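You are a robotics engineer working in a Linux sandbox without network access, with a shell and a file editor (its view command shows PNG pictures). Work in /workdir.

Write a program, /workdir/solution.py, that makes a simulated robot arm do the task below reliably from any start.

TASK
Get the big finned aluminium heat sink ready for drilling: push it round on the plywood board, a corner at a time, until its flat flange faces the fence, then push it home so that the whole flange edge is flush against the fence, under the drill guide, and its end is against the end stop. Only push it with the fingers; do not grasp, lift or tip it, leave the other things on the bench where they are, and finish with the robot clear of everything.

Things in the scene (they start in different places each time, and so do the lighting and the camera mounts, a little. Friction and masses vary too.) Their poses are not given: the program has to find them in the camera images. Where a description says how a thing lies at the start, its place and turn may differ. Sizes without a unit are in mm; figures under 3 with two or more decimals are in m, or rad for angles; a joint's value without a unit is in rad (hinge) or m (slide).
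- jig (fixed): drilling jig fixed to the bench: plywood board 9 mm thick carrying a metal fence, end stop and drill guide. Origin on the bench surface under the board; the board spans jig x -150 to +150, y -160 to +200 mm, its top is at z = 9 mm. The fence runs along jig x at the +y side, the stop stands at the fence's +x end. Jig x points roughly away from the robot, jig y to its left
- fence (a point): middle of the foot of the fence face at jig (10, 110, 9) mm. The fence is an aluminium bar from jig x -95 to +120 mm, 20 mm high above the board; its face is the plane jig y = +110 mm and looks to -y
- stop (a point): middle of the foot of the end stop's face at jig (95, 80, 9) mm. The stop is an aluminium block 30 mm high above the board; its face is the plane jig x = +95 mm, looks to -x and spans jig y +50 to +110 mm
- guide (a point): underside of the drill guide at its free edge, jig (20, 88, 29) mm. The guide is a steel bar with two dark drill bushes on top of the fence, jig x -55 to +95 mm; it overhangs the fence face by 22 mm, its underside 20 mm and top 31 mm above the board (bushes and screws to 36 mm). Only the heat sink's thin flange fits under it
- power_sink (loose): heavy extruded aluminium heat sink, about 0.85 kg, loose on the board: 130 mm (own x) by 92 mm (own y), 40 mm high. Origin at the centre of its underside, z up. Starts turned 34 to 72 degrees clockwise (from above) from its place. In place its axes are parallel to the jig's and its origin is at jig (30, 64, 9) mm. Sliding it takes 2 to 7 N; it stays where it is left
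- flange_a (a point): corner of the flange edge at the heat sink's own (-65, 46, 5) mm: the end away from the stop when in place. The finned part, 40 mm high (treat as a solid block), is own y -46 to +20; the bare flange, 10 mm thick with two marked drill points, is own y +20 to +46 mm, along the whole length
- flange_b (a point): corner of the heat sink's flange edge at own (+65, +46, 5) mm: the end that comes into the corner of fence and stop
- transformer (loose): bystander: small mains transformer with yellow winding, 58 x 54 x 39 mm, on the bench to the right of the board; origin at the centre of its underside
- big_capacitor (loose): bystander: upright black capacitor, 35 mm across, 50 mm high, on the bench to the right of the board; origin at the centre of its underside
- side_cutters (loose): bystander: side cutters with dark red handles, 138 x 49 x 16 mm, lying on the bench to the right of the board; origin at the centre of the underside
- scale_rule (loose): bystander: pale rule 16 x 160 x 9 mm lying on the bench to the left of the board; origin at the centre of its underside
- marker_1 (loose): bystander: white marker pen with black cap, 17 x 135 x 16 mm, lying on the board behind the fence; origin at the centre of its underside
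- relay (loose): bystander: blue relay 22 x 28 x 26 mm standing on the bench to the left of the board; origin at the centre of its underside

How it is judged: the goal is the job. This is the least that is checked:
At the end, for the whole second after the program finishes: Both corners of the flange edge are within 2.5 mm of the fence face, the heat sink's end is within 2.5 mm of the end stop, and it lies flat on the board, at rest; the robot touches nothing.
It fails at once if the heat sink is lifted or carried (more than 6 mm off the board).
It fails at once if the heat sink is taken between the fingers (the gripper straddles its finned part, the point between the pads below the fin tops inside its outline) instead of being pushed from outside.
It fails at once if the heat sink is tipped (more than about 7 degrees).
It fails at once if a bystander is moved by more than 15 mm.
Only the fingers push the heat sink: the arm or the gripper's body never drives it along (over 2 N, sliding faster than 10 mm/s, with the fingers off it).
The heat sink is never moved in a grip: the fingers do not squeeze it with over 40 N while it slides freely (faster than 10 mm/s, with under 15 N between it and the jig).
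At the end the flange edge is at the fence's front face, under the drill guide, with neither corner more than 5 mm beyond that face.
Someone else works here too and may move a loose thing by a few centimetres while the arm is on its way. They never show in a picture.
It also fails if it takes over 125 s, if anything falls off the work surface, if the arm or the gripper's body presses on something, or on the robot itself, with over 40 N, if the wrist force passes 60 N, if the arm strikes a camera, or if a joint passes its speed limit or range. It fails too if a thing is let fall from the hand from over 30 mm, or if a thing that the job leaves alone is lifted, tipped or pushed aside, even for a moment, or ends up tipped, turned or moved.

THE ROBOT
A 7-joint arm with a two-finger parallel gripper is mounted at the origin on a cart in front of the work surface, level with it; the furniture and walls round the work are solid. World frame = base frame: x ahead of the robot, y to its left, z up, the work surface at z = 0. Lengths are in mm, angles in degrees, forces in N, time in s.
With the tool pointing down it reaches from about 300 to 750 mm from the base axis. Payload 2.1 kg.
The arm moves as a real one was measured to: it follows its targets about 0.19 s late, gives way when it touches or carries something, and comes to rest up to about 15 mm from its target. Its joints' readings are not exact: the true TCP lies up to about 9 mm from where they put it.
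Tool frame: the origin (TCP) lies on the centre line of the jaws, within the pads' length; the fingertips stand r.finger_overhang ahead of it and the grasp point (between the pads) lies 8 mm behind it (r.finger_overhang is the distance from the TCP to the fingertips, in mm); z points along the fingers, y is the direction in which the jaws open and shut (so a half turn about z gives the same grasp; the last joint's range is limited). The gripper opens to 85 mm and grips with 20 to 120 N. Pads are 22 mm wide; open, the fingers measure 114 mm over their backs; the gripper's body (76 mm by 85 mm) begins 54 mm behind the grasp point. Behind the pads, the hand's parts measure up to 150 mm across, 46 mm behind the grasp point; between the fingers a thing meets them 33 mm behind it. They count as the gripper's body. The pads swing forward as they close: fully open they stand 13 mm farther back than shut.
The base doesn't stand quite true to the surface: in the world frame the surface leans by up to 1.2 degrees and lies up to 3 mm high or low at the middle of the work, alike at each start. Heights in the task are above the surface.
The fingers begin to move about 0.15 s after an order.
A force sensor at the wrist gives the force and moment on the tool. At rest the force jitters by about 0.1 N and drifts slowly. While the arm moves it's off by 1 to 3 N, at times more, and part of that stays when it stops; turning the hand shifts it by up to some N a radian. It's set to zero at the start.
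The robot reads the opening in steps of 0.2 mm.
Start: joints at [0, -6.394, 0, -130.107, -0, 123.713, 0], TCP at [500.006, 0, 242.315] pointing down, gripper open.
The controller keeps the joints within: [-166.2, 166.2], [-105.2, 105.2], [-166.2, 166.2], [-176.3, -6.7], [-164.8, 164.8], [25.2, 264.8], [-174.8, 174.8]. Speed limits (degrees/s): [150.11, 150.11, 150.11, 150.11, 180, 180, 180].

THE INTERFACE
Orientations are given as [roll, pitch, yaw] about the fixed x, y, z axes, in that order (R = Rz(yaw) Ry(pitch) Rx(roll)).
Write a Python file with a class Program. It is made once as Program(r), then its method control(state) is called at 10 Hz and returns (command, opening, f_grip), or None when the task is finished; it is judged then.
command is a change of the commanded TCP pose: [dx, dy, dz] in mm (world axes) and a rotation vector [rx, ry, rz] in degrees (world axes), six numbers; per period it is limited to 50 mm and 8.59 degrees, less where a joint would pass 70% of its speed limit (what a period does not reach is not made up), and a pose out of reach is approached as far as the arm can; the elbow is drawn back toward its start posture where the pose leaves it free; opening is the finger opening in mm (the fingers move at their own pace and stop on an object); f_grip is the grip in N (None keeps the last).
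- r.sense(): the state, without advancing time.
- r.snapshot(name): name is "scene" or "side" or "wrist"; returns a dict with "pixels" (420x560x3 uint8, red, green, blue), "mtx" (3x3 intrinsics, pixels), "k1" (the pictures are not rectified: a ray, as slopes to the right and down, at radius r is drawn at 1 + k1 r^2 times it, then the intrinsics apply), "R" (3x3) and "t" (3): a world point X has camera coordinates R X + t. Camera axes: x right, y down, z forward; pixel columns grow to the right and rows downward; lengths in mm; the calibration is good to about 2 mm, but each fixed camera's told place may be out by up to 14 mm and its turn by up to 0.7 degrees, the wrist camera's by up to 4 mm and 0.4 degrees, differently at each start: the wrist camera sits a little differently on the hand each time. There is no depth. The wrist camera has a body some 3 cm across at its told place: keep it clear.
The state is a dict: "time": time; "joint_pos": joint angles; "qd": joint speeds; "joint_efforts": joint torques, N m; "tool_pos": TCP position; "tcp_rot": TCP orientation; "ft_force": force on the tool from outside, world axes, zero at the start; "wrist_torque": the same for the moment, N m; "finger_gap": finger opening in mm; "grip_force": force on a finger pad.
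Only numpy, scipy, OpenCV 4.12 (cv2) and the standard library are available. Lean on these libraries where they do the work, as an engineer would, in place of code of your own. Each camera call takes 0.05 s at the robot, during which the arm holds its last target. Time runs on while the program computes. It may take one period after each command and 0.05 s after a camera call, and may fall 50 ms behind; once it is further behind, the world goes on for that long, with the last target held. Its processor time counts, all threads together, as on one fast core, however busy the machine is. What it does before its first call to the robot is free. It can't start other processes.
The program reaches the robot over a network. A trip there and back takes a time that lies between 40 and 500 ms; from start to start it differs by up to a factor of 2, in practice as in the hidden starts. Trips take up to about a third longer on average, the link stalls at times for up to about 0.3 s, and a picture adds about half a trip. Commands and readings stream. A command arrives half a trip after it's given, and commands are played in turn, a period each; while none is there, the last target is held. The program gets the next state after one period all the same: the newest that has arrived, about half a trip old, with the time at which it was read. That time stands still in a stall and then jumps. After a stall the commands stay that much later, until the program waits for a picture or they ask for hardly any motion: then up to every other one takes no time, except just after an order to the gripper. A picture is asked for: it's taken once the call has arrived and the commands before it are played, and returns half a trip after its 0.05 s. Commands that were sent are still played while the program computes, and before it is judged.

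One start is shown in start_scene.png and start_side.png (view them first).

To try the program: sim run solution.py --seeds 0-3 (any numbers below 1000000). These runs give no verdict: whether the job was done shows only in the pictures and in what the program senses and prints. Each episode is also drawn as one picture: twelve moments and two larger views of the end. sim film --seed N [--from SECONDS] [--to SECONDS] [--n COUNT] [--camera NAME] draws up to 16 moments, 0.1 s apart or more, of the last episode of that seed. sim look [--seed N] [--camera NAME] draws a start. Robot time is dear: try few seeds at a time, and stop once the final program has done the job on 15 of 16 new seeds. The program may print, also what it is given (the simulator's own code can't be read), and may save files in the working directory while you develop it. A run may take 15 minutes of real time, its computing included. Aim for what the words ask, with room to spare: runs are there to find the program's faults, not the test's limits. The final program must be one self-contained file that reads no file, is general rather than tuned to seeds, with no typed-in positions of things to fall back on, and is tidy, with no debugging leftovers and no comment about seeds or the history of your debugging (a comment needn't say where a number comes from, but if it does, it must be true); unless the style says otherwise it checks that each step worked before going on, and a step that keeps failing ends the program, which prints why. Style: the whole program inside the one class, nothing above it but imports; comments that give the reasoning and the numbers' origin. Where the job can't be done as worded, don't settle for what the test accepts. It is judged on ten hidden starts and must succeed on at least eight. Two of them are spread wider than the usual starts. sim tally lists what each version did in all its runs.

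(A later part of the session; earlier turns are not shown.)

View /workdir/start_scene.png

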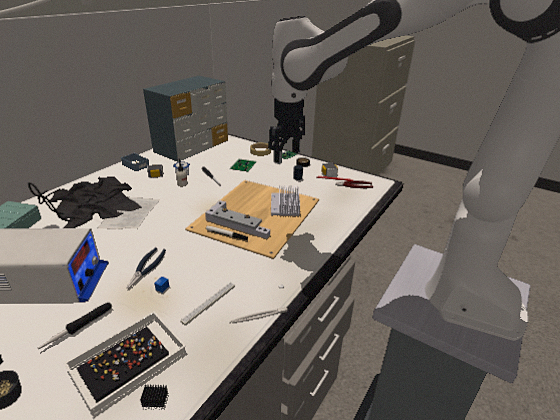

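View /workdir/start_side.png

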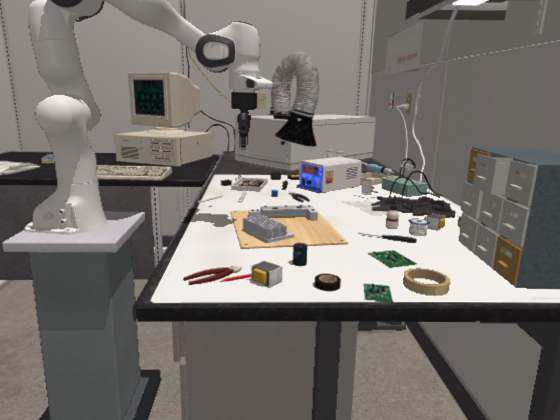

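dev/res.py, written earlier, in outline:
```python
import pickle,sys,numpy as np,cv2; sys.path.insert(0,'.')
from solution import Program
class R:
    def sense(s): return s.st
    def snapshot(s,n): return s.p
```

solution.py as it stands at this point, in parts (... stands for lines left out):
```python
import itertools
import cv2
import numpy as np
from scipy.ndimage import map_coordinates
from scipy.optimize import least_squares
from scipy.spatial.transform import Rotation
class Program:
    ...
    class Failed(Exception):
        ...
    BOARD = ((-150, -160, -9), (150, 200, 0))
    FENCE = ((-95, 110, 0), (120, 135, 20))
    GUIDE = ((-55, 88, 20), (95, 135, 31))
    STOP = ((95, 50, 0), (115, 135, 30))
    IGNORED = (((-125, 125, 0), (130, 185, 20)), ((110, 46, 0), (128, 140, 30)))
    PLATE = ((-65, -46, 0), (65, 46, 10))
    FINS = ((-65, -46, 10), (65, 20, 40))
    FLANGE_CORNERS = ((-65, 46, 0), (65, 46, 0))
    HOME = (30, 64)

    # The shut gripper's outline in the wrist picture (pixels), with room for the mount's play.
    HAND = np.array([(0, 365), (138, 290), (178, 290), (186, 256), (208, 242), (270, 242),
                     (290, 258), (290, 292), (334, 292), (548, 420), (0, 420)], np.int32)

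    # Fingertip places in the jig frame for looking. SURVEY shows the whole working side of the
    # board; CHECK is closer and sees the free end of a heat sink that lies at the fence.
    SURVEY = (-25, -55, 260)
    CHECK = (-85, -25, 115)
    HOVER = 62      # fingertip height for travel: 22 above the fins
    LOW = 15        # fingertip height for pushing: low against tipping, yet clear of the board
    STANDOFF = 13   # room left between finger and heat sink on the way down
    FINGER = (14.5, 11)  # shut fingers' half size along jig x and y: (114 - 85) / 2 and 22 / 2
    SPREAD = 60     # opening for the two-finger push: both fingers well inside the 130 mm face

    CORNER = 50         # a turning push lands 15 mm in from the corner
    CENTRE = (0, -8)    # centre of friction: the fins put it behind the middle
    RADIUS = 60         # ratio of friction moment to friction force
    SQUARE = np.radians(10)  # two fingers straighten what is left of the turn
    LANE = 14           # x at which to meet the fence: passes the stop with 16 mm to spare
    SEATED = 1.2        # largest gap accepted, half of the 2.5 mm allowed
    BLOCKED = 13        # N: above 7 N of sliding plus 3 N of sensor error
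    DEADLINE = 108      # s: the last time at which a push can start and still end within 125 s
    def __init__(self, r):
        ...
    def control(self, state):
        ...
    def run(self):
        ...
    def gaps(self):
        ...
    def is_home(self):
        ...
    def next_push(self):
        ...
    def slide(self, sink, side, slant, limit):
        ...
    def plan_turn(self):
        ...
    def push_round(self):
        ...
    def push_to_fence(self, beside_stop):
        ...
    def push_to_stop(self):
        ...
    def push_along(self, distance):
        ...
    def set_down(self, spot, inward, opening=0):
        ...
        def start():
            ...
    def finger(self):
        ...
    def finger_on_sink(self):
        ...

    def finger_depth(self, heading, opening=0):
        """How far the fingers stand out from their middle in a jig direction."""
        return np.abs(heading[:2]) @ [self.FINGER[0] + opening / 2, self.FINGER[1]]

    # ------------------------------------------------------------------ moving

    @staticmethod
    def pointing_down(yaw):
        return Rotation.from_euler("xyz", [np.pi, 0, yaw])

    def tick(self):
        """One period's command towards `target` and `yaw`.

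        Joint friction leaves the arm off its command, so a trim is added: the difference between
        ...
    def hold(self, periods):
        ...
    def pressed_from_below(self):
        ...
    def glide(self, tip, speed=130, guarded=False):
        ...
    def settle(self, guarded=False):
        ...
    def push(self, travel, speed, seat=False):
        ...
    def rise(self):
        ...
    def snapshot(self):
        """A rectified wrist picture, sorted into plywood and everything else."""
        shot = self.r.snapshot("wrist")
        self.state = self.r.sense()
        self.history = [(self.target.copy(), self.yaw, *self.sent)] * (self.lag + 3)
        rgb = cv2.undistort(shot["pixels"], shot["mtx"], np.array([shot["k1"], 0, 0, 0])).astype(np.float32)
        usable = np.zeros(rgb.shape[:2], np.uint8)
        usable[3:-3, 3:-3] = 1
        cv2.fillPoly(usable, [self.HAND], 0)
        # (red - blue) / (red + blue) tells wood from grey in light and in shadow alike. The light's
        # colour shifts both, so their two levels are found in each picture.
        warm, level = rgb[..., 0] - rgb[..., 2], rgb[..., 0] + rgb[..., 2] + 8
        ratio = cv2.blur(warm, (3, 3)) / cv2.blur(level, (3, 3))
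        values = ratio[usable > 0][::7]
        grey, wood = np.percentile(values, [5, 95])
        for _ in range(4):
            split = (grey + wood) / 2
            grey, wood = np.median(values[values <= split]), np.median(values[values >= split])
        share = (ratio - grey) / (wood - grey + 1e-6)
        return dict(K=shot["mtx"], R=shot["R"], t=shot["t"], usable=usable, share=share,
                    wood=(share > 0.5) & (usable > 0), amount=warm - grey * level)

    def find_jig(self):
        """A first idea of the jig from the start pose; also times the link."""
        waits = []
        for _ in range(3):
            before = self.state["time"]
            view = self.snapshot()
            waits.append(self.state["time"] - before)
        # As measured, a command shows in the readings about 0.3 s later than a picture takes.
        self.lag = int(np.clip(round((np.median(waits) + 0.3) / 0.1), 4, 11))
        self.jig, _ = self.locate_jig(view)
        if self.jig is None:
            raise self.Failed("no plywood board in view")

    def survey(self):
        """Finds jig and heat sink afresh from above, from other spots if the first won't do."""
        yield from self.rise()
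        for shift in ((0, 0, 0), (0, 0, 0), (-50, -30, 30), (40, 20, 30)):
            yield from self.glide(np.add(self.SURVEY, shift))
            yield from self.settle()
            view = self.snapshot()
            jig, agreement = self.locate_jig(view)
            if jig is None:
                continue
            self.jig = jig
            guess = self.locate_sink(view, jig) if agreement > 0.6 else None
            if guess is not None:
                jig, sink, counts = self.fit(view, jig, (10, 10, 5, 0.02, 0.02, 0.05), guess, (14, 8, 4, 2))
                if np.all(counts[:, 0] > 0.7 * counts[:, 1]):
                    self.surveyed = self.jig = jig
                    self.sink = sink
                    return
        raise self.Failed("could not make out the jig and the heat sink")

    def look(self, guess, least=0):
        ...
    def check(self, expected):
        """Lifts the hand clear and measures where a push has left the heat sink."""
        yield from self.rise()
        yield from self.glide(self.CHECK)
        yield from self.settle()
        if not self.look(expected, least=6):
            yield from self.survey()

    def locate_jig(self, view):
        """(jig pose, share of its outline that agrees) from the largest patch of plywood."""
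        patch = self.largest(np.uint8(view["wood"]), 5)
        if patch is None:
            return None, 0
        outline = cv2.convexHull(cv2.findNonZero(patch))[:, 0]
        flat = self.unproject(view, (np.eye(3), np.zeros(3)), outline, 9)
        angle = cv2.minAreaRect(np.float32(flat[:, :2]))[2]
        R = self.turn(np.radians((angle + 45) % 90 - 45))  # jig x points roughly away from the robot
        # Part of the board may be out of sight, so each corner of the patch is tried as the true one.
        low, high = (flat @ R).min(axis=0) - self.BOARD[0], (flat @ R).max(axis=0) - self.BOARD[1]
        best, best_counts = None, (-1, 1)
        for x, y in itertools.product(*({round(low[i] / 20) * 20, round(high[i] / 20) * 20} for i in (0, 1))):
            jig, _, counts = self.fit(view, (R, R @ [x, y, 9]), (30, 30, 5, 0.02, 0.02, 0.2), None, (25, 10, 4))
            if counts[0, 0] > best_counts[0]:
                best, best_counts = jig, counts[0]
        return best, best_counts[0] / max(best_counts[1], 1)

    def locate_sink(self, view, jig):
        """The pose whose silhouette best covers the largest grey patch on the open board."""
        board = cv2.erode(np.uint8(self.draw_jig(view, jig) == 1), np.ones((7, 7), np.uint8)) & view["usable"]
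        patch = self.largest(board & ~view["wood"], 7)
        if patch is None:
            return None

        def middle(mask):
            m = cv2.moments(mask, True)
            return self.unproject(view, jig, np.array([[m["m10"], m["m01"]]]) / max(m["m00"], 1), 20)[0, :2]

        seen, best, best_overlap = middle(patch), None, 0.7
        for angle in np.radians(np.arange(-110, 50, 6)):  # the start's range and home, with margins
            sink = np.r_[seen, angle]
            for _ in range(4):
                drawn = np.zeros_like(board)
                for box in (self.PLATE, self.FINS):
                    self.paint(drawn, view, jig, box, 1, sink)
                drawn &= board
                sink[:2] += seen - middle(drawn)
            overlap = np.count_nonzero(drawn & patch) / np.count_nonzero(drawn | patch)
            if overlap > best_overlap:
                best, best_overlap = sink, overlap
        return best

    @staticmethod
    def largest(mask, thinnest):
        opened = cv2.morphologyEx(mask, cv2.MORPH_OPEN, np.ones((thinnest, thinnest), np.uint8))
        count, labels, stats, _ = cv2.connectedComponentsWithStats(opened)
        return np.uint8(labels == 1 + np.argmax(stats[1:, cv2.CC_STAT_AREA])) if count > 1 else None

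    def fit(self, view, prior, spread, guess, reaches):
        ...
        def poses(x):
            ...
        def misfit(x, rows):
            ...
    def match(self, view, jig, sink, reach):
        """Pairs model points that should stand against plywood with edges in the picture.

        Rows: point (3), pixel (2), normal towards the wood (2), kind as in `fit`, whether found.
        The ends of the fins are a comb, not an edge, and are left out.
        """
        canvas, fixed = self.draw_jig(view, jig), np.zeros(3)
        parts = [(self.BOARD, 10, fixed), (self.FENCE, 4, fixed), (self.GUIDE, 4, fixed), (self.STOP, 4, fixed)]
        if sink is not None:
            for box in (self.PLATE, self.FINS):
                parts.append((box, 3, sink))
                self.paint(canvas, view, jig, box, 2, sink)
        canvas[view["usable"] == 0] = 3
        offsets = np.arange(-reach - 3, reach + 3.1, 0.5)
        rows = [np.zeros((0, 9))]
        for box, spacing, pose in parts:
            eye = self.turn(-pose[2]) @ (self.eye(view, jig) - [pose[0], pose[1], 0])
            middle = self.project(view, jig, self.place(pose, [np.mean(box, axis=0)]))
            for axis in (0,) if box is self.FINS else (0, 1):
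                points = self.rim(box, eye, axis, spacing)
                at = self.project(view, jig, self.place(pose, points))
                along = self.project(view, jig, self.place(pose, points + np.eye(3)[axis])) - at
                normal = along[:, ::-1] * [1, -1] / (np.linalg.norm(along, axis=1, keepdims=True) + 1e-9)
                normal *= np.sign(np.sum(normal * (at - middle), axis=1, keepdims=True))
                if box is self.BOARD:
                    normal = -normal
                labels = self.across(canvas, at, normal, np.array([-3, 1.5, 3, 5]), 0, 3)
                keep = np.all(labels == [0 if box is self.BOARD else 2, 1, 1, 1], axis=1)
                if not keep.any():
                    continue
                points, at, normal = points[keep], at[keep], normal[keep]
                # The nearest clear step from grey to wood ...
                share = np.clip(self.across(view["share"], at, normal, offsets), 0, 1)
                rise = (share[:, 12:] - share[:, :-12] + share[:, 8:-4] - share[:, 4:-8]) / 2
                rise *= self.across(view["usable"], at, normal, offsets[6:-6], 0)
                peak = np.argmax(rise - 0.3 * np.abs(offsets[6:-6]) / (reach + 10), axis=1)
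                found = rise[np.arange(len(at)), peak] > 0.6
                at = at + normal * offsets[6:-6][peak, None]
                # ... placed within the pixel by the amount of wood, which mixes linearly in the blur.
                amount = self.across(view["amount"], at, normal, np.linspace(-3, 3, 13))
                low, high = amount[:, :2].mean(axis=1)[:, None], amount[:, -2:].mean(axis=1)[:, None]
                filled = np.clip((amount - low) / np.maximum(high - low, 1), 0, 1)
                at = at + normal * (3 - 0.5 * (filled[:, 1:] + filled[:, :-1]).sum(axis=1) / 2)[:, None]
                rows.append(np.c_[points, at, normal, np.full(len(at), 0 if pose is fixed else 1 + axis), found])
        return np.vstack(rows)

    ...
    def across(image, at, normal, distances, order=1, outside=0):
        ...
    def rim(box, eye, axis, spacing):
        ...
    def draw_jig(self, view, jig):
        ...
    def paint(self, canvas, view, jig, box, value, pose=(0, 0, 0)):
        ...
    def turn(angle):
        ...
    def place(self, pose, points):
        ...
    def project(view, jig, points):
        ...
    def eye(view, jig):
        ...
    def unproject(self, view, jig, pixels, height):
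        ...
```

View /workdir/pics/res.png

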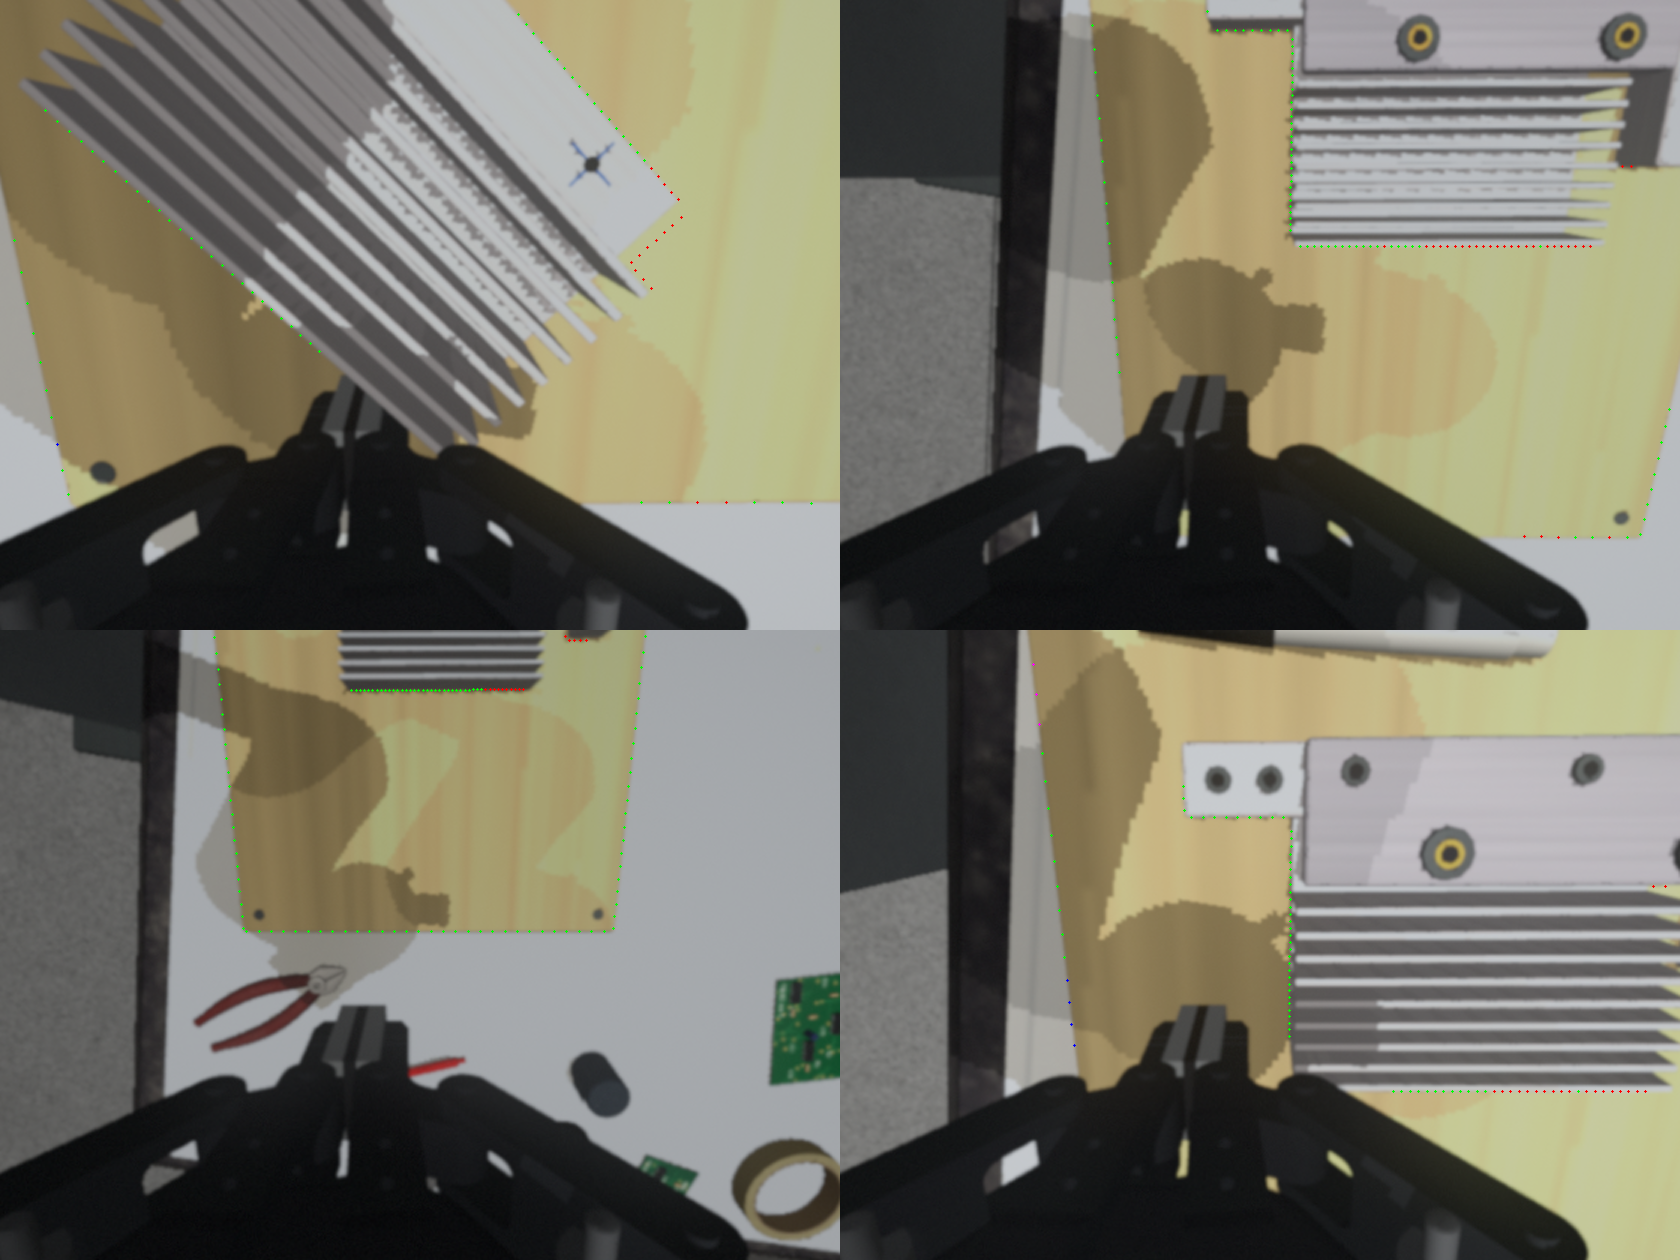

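```bash
cd /workdir; mkdir -p looks; for s in $(seq 4 39); do f=$(sim look --seed $s --camera wrist | awk '{print $2}'); cp $f looks/$s.png; done; python3 - <<'E'
import cv2,numpy as np
I=[cv2.imread(f'/workdir/looks/{s}.png') for s in range(4,40)]
print(I[0].shape)
T=[cv2.putText(cv2.resize(i,(300,225),interpolation=cv2.INTER_AREA),str(4+k),(5,220),0,.6,(0,255,0),2) for k,i in enumerate(I)]
cv2.imwrite('pics/all.png',np.vstack([np.hstack(T[i:i+6]) for i in range(0,36,6)]))
S=[]
for k,i in enumerate(I):
    f=cv2.blur(i.astype(np.float32),(3,3))[:270]; y=(f[...,1]+f[...,2])/2; b=f[...,0]
    h=np.histogram2d(((y-b)/(y+b+8)).ravel(),y.ravel(),(np.linspace(-.1,.4,226),np.linspace(0,255,301)))[0][::-1]
    h=cv2.cvtColor(np.uint8(np.clip(255-np.log1p(h)*70,0,255)),8)
    for g in (0,.1,.2): cv2.line(h,(0,int(225-(g+.1)*450)),(300,int(225-(g+.1)*450)),(0,0,255))
    S.append(cv2.putText(h,str(4+k),(5,20),0,.6,(0,155,0),2))
cv2.imwrite('pics/sc.png',np.vstack([np.hstack(S[i:i+6]) for i in range(0,36,6)]))
E
```

View /workdir/pics/all.png

View /workdir/pics/sc.png

```text
(420, 560, 3)
```

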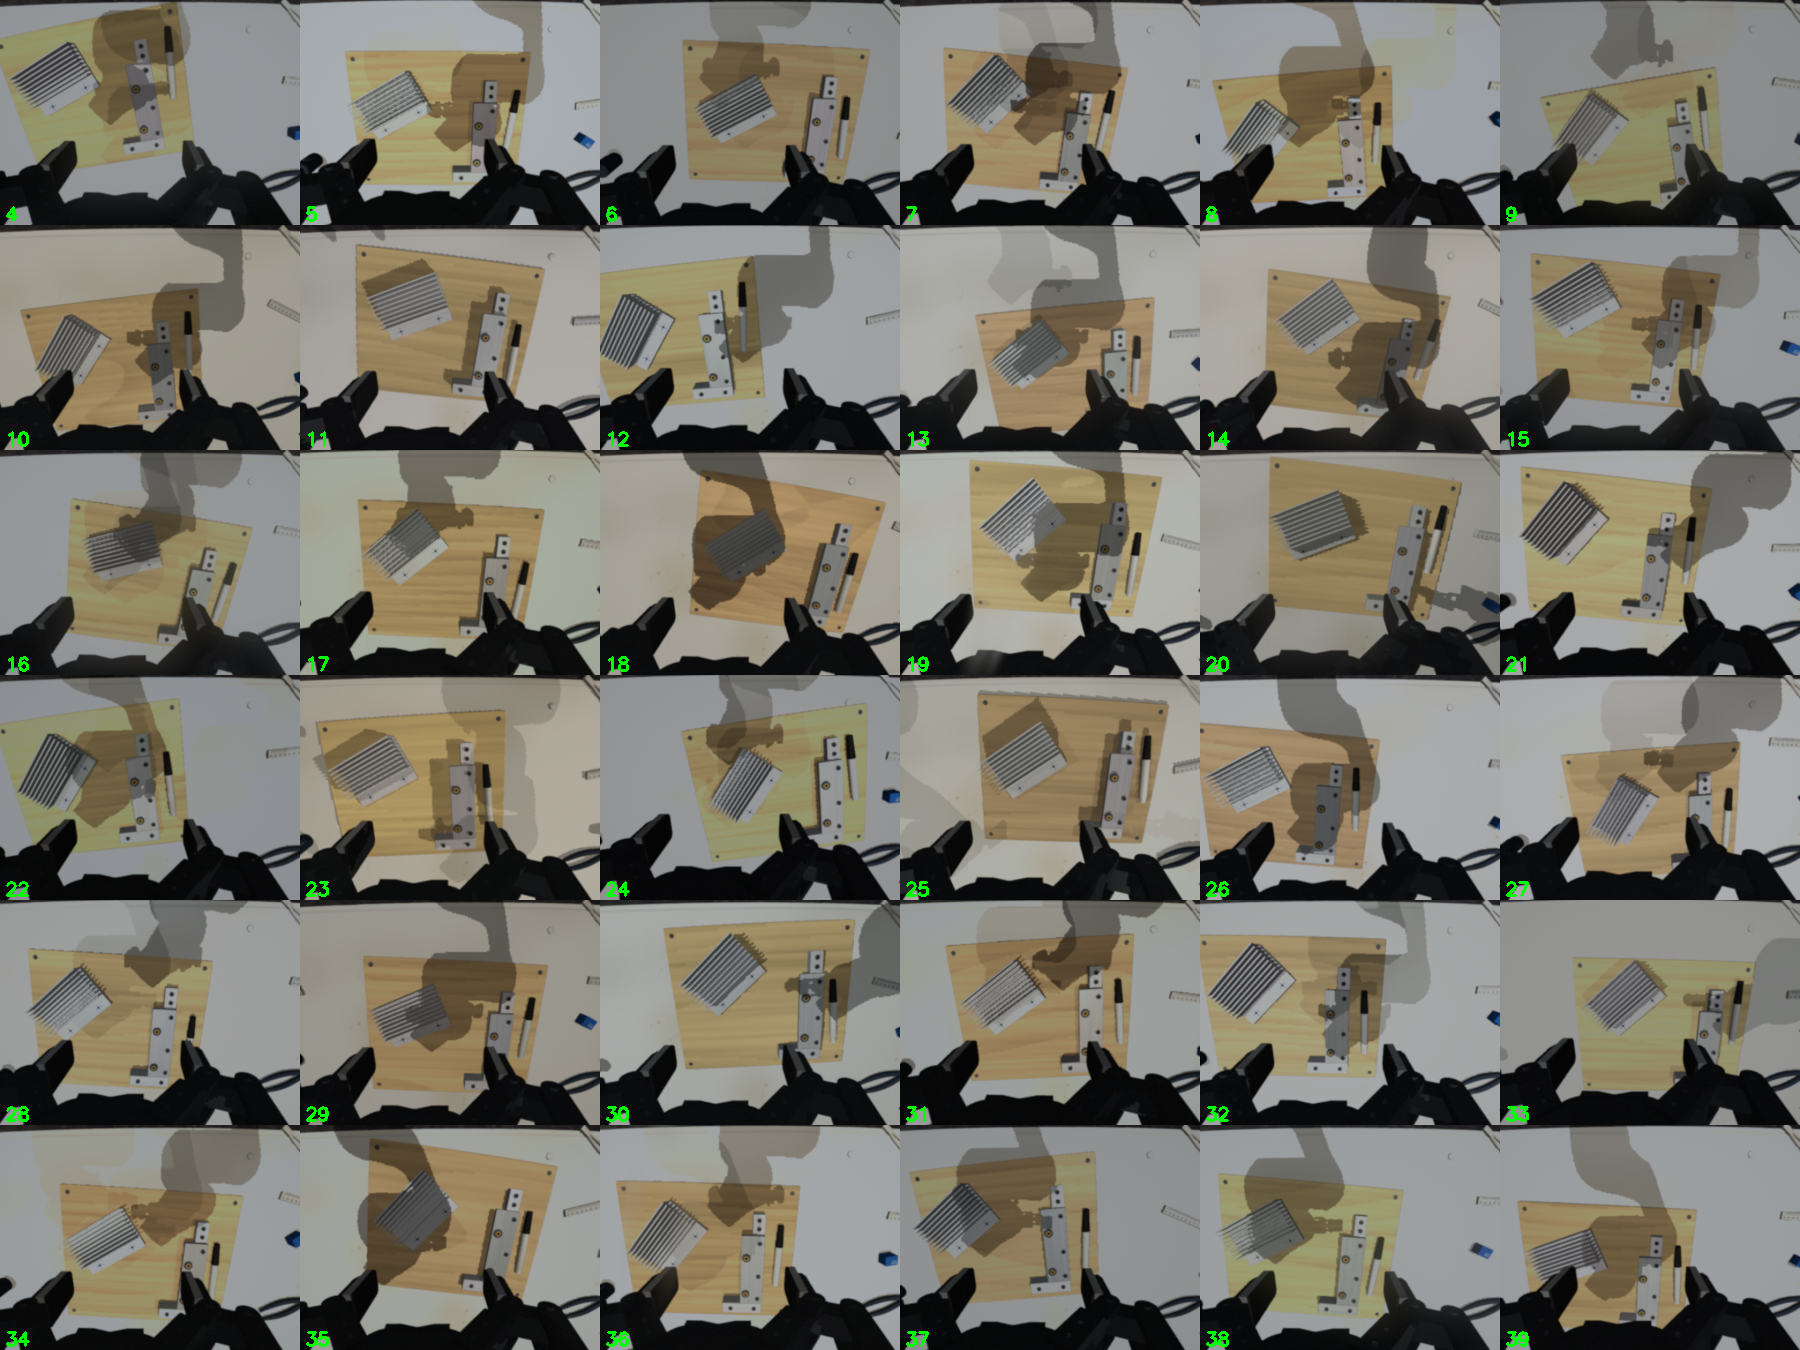

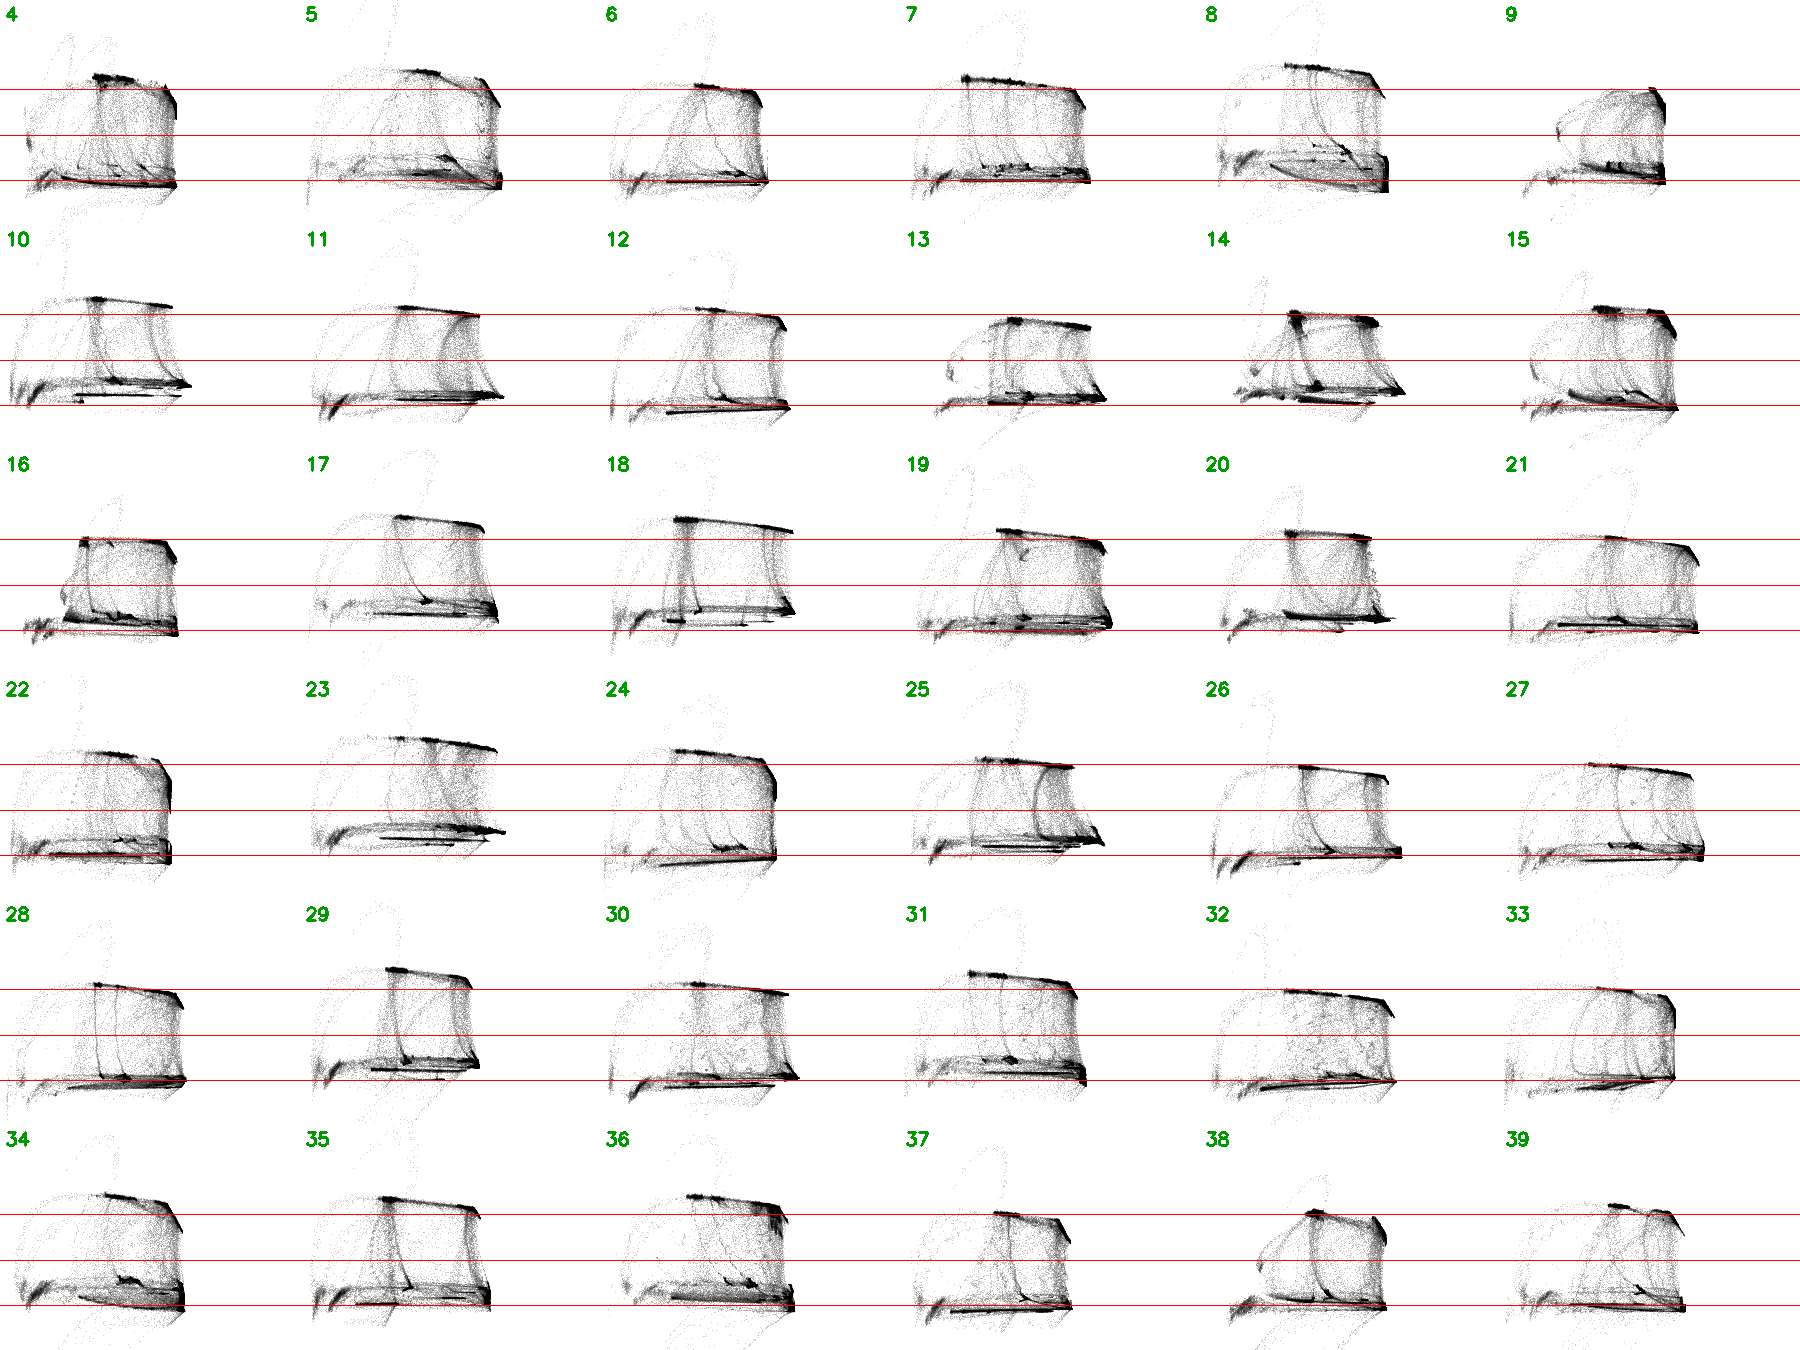

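```bash
cd /workdir; python3 - <<'E'
s=open('solution.py').read()
def rep(a,b):
    global s
    assert s.count(a)==1,a
    s=s.replace(a,b)
a=s.index("        # (red - blue) / (red + blue)"); b=s.index("    def find_jig")
s=s[:a]+'''        # Yellowness over brightness tells wood (about 0.2) from grey (about 0) in light and shadow
        # alike. The light's colour shifts both, and over-exposure halves the wood's, so the split
        # is the valley in the histogram, found separately for the brightest pixels.
        yellow = (rgb[..., 0] + rgb[..., 1]) / 2
        warm, level = yellow - rgb[..., 2], yellow + rgb[..., 2]
        ratio = cv2.blur(warm, (3, 3)) / (cv2.blur(level, (3, 3)) + 8)
        lit = (usable > 0) & (yellow > 40)
        grey = np.median(ratio[lit & (ratio < 0.1)])
        bright = yellow > 0.92 * np.percentile(yellow, 99)
        split = np.zeros_like(ratio)
        for group, lowest, highest in ((bright, 0.05, 0.1), (~bright, 0.08, 0.12)):
            bins = grey + np.arange(lowest - 0.02, highest + 0.021, 0.005)
            counts = np.convolve(np.histogram(ratio[group & lit], bins)[0], np.ones(8), "valid")
            split[group] = bins[4 + np.argmin(counts)]
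        share = np.clip(0.5 + (ratio - split) / 0.05, 0, 1)
        return dict(K=shot["mtx"], R=shot["R"], t=shot["t"], usable=usable, share=share,
                    wood=(share > 0.5) & (usable > 0), warm=warm, level=level)

'''+s[b:]
a=s.index("                share = np.clip(self.across"); b=s.index("                rows.append(")
s=s[:a]+'''                share = self.across(view["share"], at, normal, offsets)
                rise = (share[:, 12:] - share[:, :-12] + share[:, 8:-4] - share[:, 4:-8]) / 2
                rise *= self.across(view["usable"], at, normal, offsets[6:-6], 0)
                peak = np.argmax(rise - 0.3 * np.abs(offsets[6:-6]) / (reach + 10), axis=1)
                found = rise[np.arange(len(at)), peak] > 0.55
                at = self.sharpen(view, at + normal * offsets[6:-6][peak, None], normal)
'''+s[b:]
rep("# The nearest clear step from grey to wood ...","# The nearest clear step from grey to wood.")
rep('''    @staticmethod
    def across(''','''    def sharpen(self, view, at, normal):
        """Places edges within the pixel, by unmixing the blur into wood and grey.

        A thin shadow misleads the wood's amount and a thin fin the grey's, so both are averaged.
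        """
        warm, level = (self.across(view[name], at, normal, np.linspace(-3, 3, 13)) for name in ("warm", "level"))
        wood = np.zeros_like(warm)
        for end in (0, -1):
            amount = warm - level * (warm[:, [end]] / np.maximum(level[:, [end]], 1))
            wood += np.clip((amount - amount[:, :1]) / np.maximum(amount[:, -1:] - amount[:, :1], 1), 0, 1) / 2
        return at + normal * (3 - 0.25 * (wood[:, 1:] + wood[:, :-1]).sum(axis=1))[:, None]

    @staticmethod
    def across(''')
rep('''            jig, agreement = self.locate_jig(view)
            if jig is None:
                continue
            self.jig = jig
            guess = self.locate_sink(view, jig) if agreement > 0.6 else None
''','''            if self.surveyed is None:
                self.jig = self.locate_jig(view) or self.jig
            jig = self.surveyed or self.jig
            guess = self.locate_sink(view, jig)
''')
rep("self.jig, _ = self.locate_jig(view)","self.jig = self.locate_jig(view)")
rep('''"""(jig pose, share of its outline that agrees) from the largest patch of plywood."""''','''"""The jig's pose from the largest patch of plywood; None if there is none."""''')
rep("            return None, 0\n","            return None\n")
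rep("best, best_counts = None, (-1, 1)","best, most = None, 0")
rep('''            if counts[0, 0] > best_counts[0]:
                best, best_counts = jig, counts[0]
        return best, best_counts[0] / max(best_counts[1], 1)''','''            if counts[0, 0] > most:
                best, most = jig, counts[0, 0]
        return best''')
rep('''[(0, 365), (138, 290), (178, 290), (186, 256), (208, 242), (270, 242),
                     (290, 258), (290, 292), (334, 292), (548, 420), (0, 420)]''','''[(0, 358), (136, 285), (176, 285), (184, 250), (204, 237), (270, 237),
                     (292, 252), (292, 285), (334, 285), (556, 420), (0, 420)]''')
rep("CHECK = (-85, -25, 115)","CHECK = (-85, 50, 185)")
rep("yield from self.glide(self.CHECK)","yield from self.glide(np.add(self.CHECK, (max(expected[0] - self.HOME[0], -45), 0, 0)))")
open('solution.py','w').write(s)
E
cat > dev/off.py <<'E'
import sys,time; sys.path.insert(0,'dev')
from res import *
for tag in sys.argv[1:]:
    sh,r,P=load(tag); print(tag)
    for p,st,f in sh:
        if not f: continue
        r.p=p;r.st=st; t=time.process_time(); v=P.snapshot(); j,k,c=P.fit(v,f[0],(3,3,2,.007,.007,.007),f[2],(40,24,12,6,3,2))
        print('  %.1f'%st['time'],np.r_[k[:2],np.degrees(k[2])],c.ravel(),'%.2f'%(time.process_time()-t))
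E
python3 dev/off.py 1361 1263 1269 1157
cat > dev/starts.py <<'E'
import sys,time; sys.path.insert(0,'dev')
from res import *
sh,r,P=load(1157); p0=sh[0][0]; ims=[]
for s in range(4,40):
    r.p=dict(p0,pixels=cv2.imread(f'looks/{s}.png')[:,:,::-1].copy()); v=P.snapshot(); j=P.locate_jig(v); g=P.locate_sink(v,j)
    j,k,c=P.fit(v,j,(10,10,5,.02,.02,.05),g,(14,8,4,2))
    print(s,j[1],'%.1f'%np.degrees(np.arctan2(j[0][1,0],j[0][0,0])),None if k is None else np.r_[k[:2],np.degrees(k[2])],c.ravel())
    ims.append(cv2.resize(np.uint8(v['share']*255),(300,225),interpolation=cv2.INTER_AREA))
cv2.imwrite('pics/all.png',np.vstack([np.hstack(ims[i:i+6]) for i in range(0,36,6)]))
E
python3 dev/starts.py
```

View /workdir/pics/all.png

```text
1361
  4.3 [-48.6  -49.08 -71.53] [138 138  81  81  24  24] 0.08
  7.8 [-48.69 -48.73 -71.6 ] [32 32 74 74  5  5] 0.06
  13.4 [-31.89 -42.07 -44.57] [17 17 50 53  7  7] 0.06
  17.8 [-31.34 -41.91 -44.44] [137 137  80  80  16  16] 0.07
  21.3 [-31.82 -41.06 -44.8 ] [37 37 61 61  6  6] 0.05
  26.9 [-18.93 -30.6  -19.79] [13 13 37 38  8  8] 0.05
  29.3 [-14.33 -12.94   3.76] [18 18 56 56 30 30] 0.05
  33.3 [-15.54 -10.3    3.69] [42 42 89 89 14 14] 0.06
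  46.2 [ 7.14 62.76  0.3 ] [44 44 42 42 30 30] 0.06
  50.7 [ 7.03 64.88  0.2 ] [76 79 42 42  0  0] 0.06
  53.0 [ 6.47 65.09  0.12] [96 99 74 74 27 27] 0.06
  56.0 [ 6.96 62.74  0.15] [49 49 46 47 31 31] 0.06
  58.1 [ 6.29 62.87 -0.05] [41 42 46 47 20 21] 0.06
  59.8 [ 8.44 60.81  0.12] [30 32 29 29 30 31] 0.06
1263
  4.8 [-54.77 -62.24 -56.18] [135 136  76  76  18  18] 0.08
  8.8 [-54.93 -61.11 -56.38] [34 34 66 68  6  6] 0.05
  14.8 [-44.16 -54.93 -34.02] [17 17 42 44  7  7] 0.06
  17.8 [-33.   -37.29  -6.22] [12 12 51 51  8  8] 0.06
  19.8 [-33.14 -29.15   2.11] [13 13 51 51 28 28] 0.05
  23.9 [-35.05 -26.8    2.06] [38 38 89 89 14 14] 0.06
  38.0 [-7.85 63.21  0.22] [53 53 42 42 31 31] 0.06
  40.8 [-6.04 62.02  0.07] [26 26 24 24 29 29] 0.05
  52.0 [30.38 62.53  0.29] [53 53 42 42 24 24] 0.06
  55.9 [29.89 63.01  0.28] [37 37 46 46  1  1] 0.05
  67.5 [30.43 62.43  0.15] [57 57 42 42 25 25] 0.06
  69.4 [30.42 62.51  0.1 ] [53 53 42 42 23 23] 0.06
  72.1 [30.42 62.46  0.01] [48 48 42 42 23 23] 0.06
  74.7 [30.4  62.77  0.08] [61 61 42 42 22 22] 0.06
  76.7 [30.53 62.87  0.21] [100 100  42  42  22  22] 0.06
  79.5 [30.23 62.66 -0.  ] [48 48 42 42 24 24] 0.05
1269
  3.9 [-32.81 -56.43 -52.58] [138 138  73  73  24  24] 0.07
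  7.3 [-33.75 -55.83 -52.84] [35 35 66 66  6  6] 0.05
  12.7 [-20.56 -46.97 -28.02] [12 12 41 42  8  8] 0.05
  15.3 [-12.41 -29.95  -0.8 ] [17 17 53 53  8  8] 0.05
  19.2 [-13.8  -27.97  -0.83] [44 44 89 89 14 14] 0.06
  32.7 [15.79 62.56  0.3 ] [51 51 42 42 25 26] 0.06
  35.2 [16.03 62.36  0.11] [37 37 23 23 20 20] 0.05
  44.9 [30.32 62.62  0.39] [52 52 42 42 25 25] 0.05
  48.4 [29.89 62.63  0.15] [37 37 46 46  1  1] 0.05
  58.0 [30.45 62.47  0.24] [56 56 42 42 24 24] 0.05
  59.9 [30.38 62.62  0.18] [53 53 42 42 23 23] 0.05
  61.9 [30.53 62.41  0.12] [48 48 42 42 23 24] 0.06
  64.0 [30.4  63.07  0.1 ] [61 61 42 42 22 22] 0.06
  65.6 [30.35 62.86  0.23] [100 100  42  42  22  22] 0.06
  68.1 [30.23 62.62  0.13] [47 47 42 42 24 24] 0.05
1157
  4.0 [-48.13 -43.68 -44.21] [138 138  78  78  17  17] 0.07
  7.3 [-49.06 -43.63 -44.36] [36 36 60 61  6  6] 0.05
  12.7 [-38.61 -31.58 -19.43] [ 7  7 38 39  8  8] 0.05
  14.9 [-33.38 -10.79   3.77] [15 16 49 49 30 30] 0.05
  18.8 [-35.11 -14.58   3.76] [38 38 89 89 14 14] 0.06
  31.7 [-9.57 63.46  0.33] [54 54 42 42  8  8] 0.06
  34.5 [-7.48 61.9  -0.06] [26 26 25 25 30 30] 0.06
  44.6 [30.25 62.48  0.32] [52 52 42 42 25 25] 0.06
  48.1 [29.89 63.01  0.13] [35 35 46 46  1  1] 0.05
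  58.1 [30.15 62.43  0.29] [57 57 42 42 25 25] 0.06
  60.9 [29.91 62.94  0.12] [35 35 46 46  1  1] 0.05
  71.4 [30.17 62.43  0.28] [55 55 42 42 25 25] 0.06
  74.2 [29.86 62.91  0.03] [38 38 46 46  1  1] 0.05
  84.9 [30.18 62.46  0.22] [57 57 42 42 25 25] 0.06
  87.8 [29.89 62.88  0.06] [37 37 46 46  1  1] 0.05
  98.5 [30.14 62.55  0.25] [56 56 42 42 25 25] 0.06
  101.4 [29.82 62.88  0.07] [37 37 46 46  1  1] 0.05
  111.6 [30.19 62.45  0.19] [55 55 42 42 25 25] 0.06
4 [ 510.46 -103.03    5.12] 10.2 [-48.43 -49.49 -71.54] [123 129  84  84  38  38]
5 [564.11 -23.93   7.25] -0.3 [-42.4  -73.31 -61.15] [110 113  84  84  37  37]
6 [551.01  48.11  11.99] -2.3 [-20.94 -54.49 -59.24] [109 118  89  89  26  26]
7 [573.28 -41.27  10.22] -6.2 [-67.01 -62.11 -41.15] [109 111  83  83  38  38]
8 [606.33 -87.94  10.11] 4.4 [-25.94 -75.02 -44.69] [88 93 54 54 30 30]
9 [625.63 -23.3    8.91] 9.6 [-63.42 -69.62 -48.47] [ 96 107  40  40  30  30]
10 [609.06 -68.53   8.01] 6.5 [-50.68 -63.58 -40.59] [93 98 65 65 30 30]
11 [525.8  -12.71   8.31] -6.7 [-46.4  -45.42 -64.08] [113 119  87  87  37  37]
12 [ 547.   -159.68   12.19] 5.4 [-25.93 -42.95 -38.46] [92 94 61 61 38 38]
13 [622.85  43.45  11.31] 5.7 [-56.52 -58.43 -55.9 ] [83 94 87 87 30 30]
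14 [571.89   2.04  10.99] -8.2 [-69.57 -53.28 -46.8 ] [ 97 103  81  81  36  36]
15 [538.22 -59.92  10.84] -6.1 [-68.42 -64.53 -56.04] [118 124  81  81  38  38]
16 [581.51   5.44  12.81] -8.8 [-63.15 -45.39 -66.73] [ 90  99 107 107  35  35]
17 [568.33  -3.37  13.02] -2.9 [-59.61 -62.6  -48.97] [ 97 103  75  75  36  36]
18 [532.02  65.98  11.54] -8.7 [-22.21 -56.96 -50.29] [117 126 116 116   5   5]
19 [503.79  21.62   8.8 ] -4.3 [-44.76 -54.97 -45.8 ] [137 137  86  86  16  16]
20 [503.44  15.88  10.57] -6.6 [-33.04 -66.8  -63.42] [130 136  86  86  37  37]
21 [517.91 -78.62   8.23] -6.5 [-49.18 -67.61 -38.28] [127 132  78  78  38  38]
22 [ 538.04 -107.35    7.06] 7.0 [-37.34 -49.89 -42.18] [115 118  84  84  38  38]
23 [545.9  -67.96  12.32] 3.1 [-46.32 -53.84 -65.15] [121 125  89  89  38  38]
24 [547.84  68.14   8.13] 8.7 [-22.87 -55.   -40.99] [113 121 115 115  30  30]
25 [514.    40.39   8.76] -2.4 [-29.05 -68.18 -54.95] [130 130  85  85  35  35]
26 [ 569.36 -136.83   12.09] -5.6 [-45.56 -46.75 -59.68] [86 86 88 88 38 38]
27 [607.53  11.82   7.32] 4.3 [-22.61 -47.67 -35.79] [83 95 67 67 30 30]
28 [568.6  -67.06   5.65] -4.0 None [109 118   0   0   0   0]
29 [579.99   6.15  11.59] -2.7 [-34.3  -63.22 -64.7 ] [96 99 88 88 35 35]
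30 [514.85  25.14   7.37] 2.9 [-54.3  -52.45 -49.26] [131 133  86  86  21  21]
31 [543.62 -12.01   8.27] 3.4 [-40.45 -55.36 -57.14] [122 125  76  76  37  37]
32 [ 536.53 -117.16   10.77] -1.7 [-55.42 -49.88 -45.  ] [109 112  83  83  38  38]
33 [579.11  26.35   9.85] -1.4 [-69.4  -57.5  -47.47] [ 89 103  71  71  30  30]
34 [587.36  -4.34  10.5 ] -3.8 [-39.93 -67.74 -56.35] [90 95 93 93 36 36]
35 [516.81  11.17   6.88] -7.7 [-25.41 -58.06 -37.94] [127 131  87  87  37  37]
36 [575.78 -87.54   7.23] -1.9 [-35.2  -58.5  -39.02] [104 108  79  82  32  38]
37 [538.31 -81.62   5.53] 5.5 [-42.34 -75.64 -56.22] [117 122  75  75  38  38]
38 [571.38 -89.05  10.42] -5.3 [-39.22 -68.8  -58.21] [104 106  84  84  37  37]
39 [618.79 -94.35   9.01] -3.1 [-35.83 -56.78 -68.07] [80 85 69 71 21 26]
```

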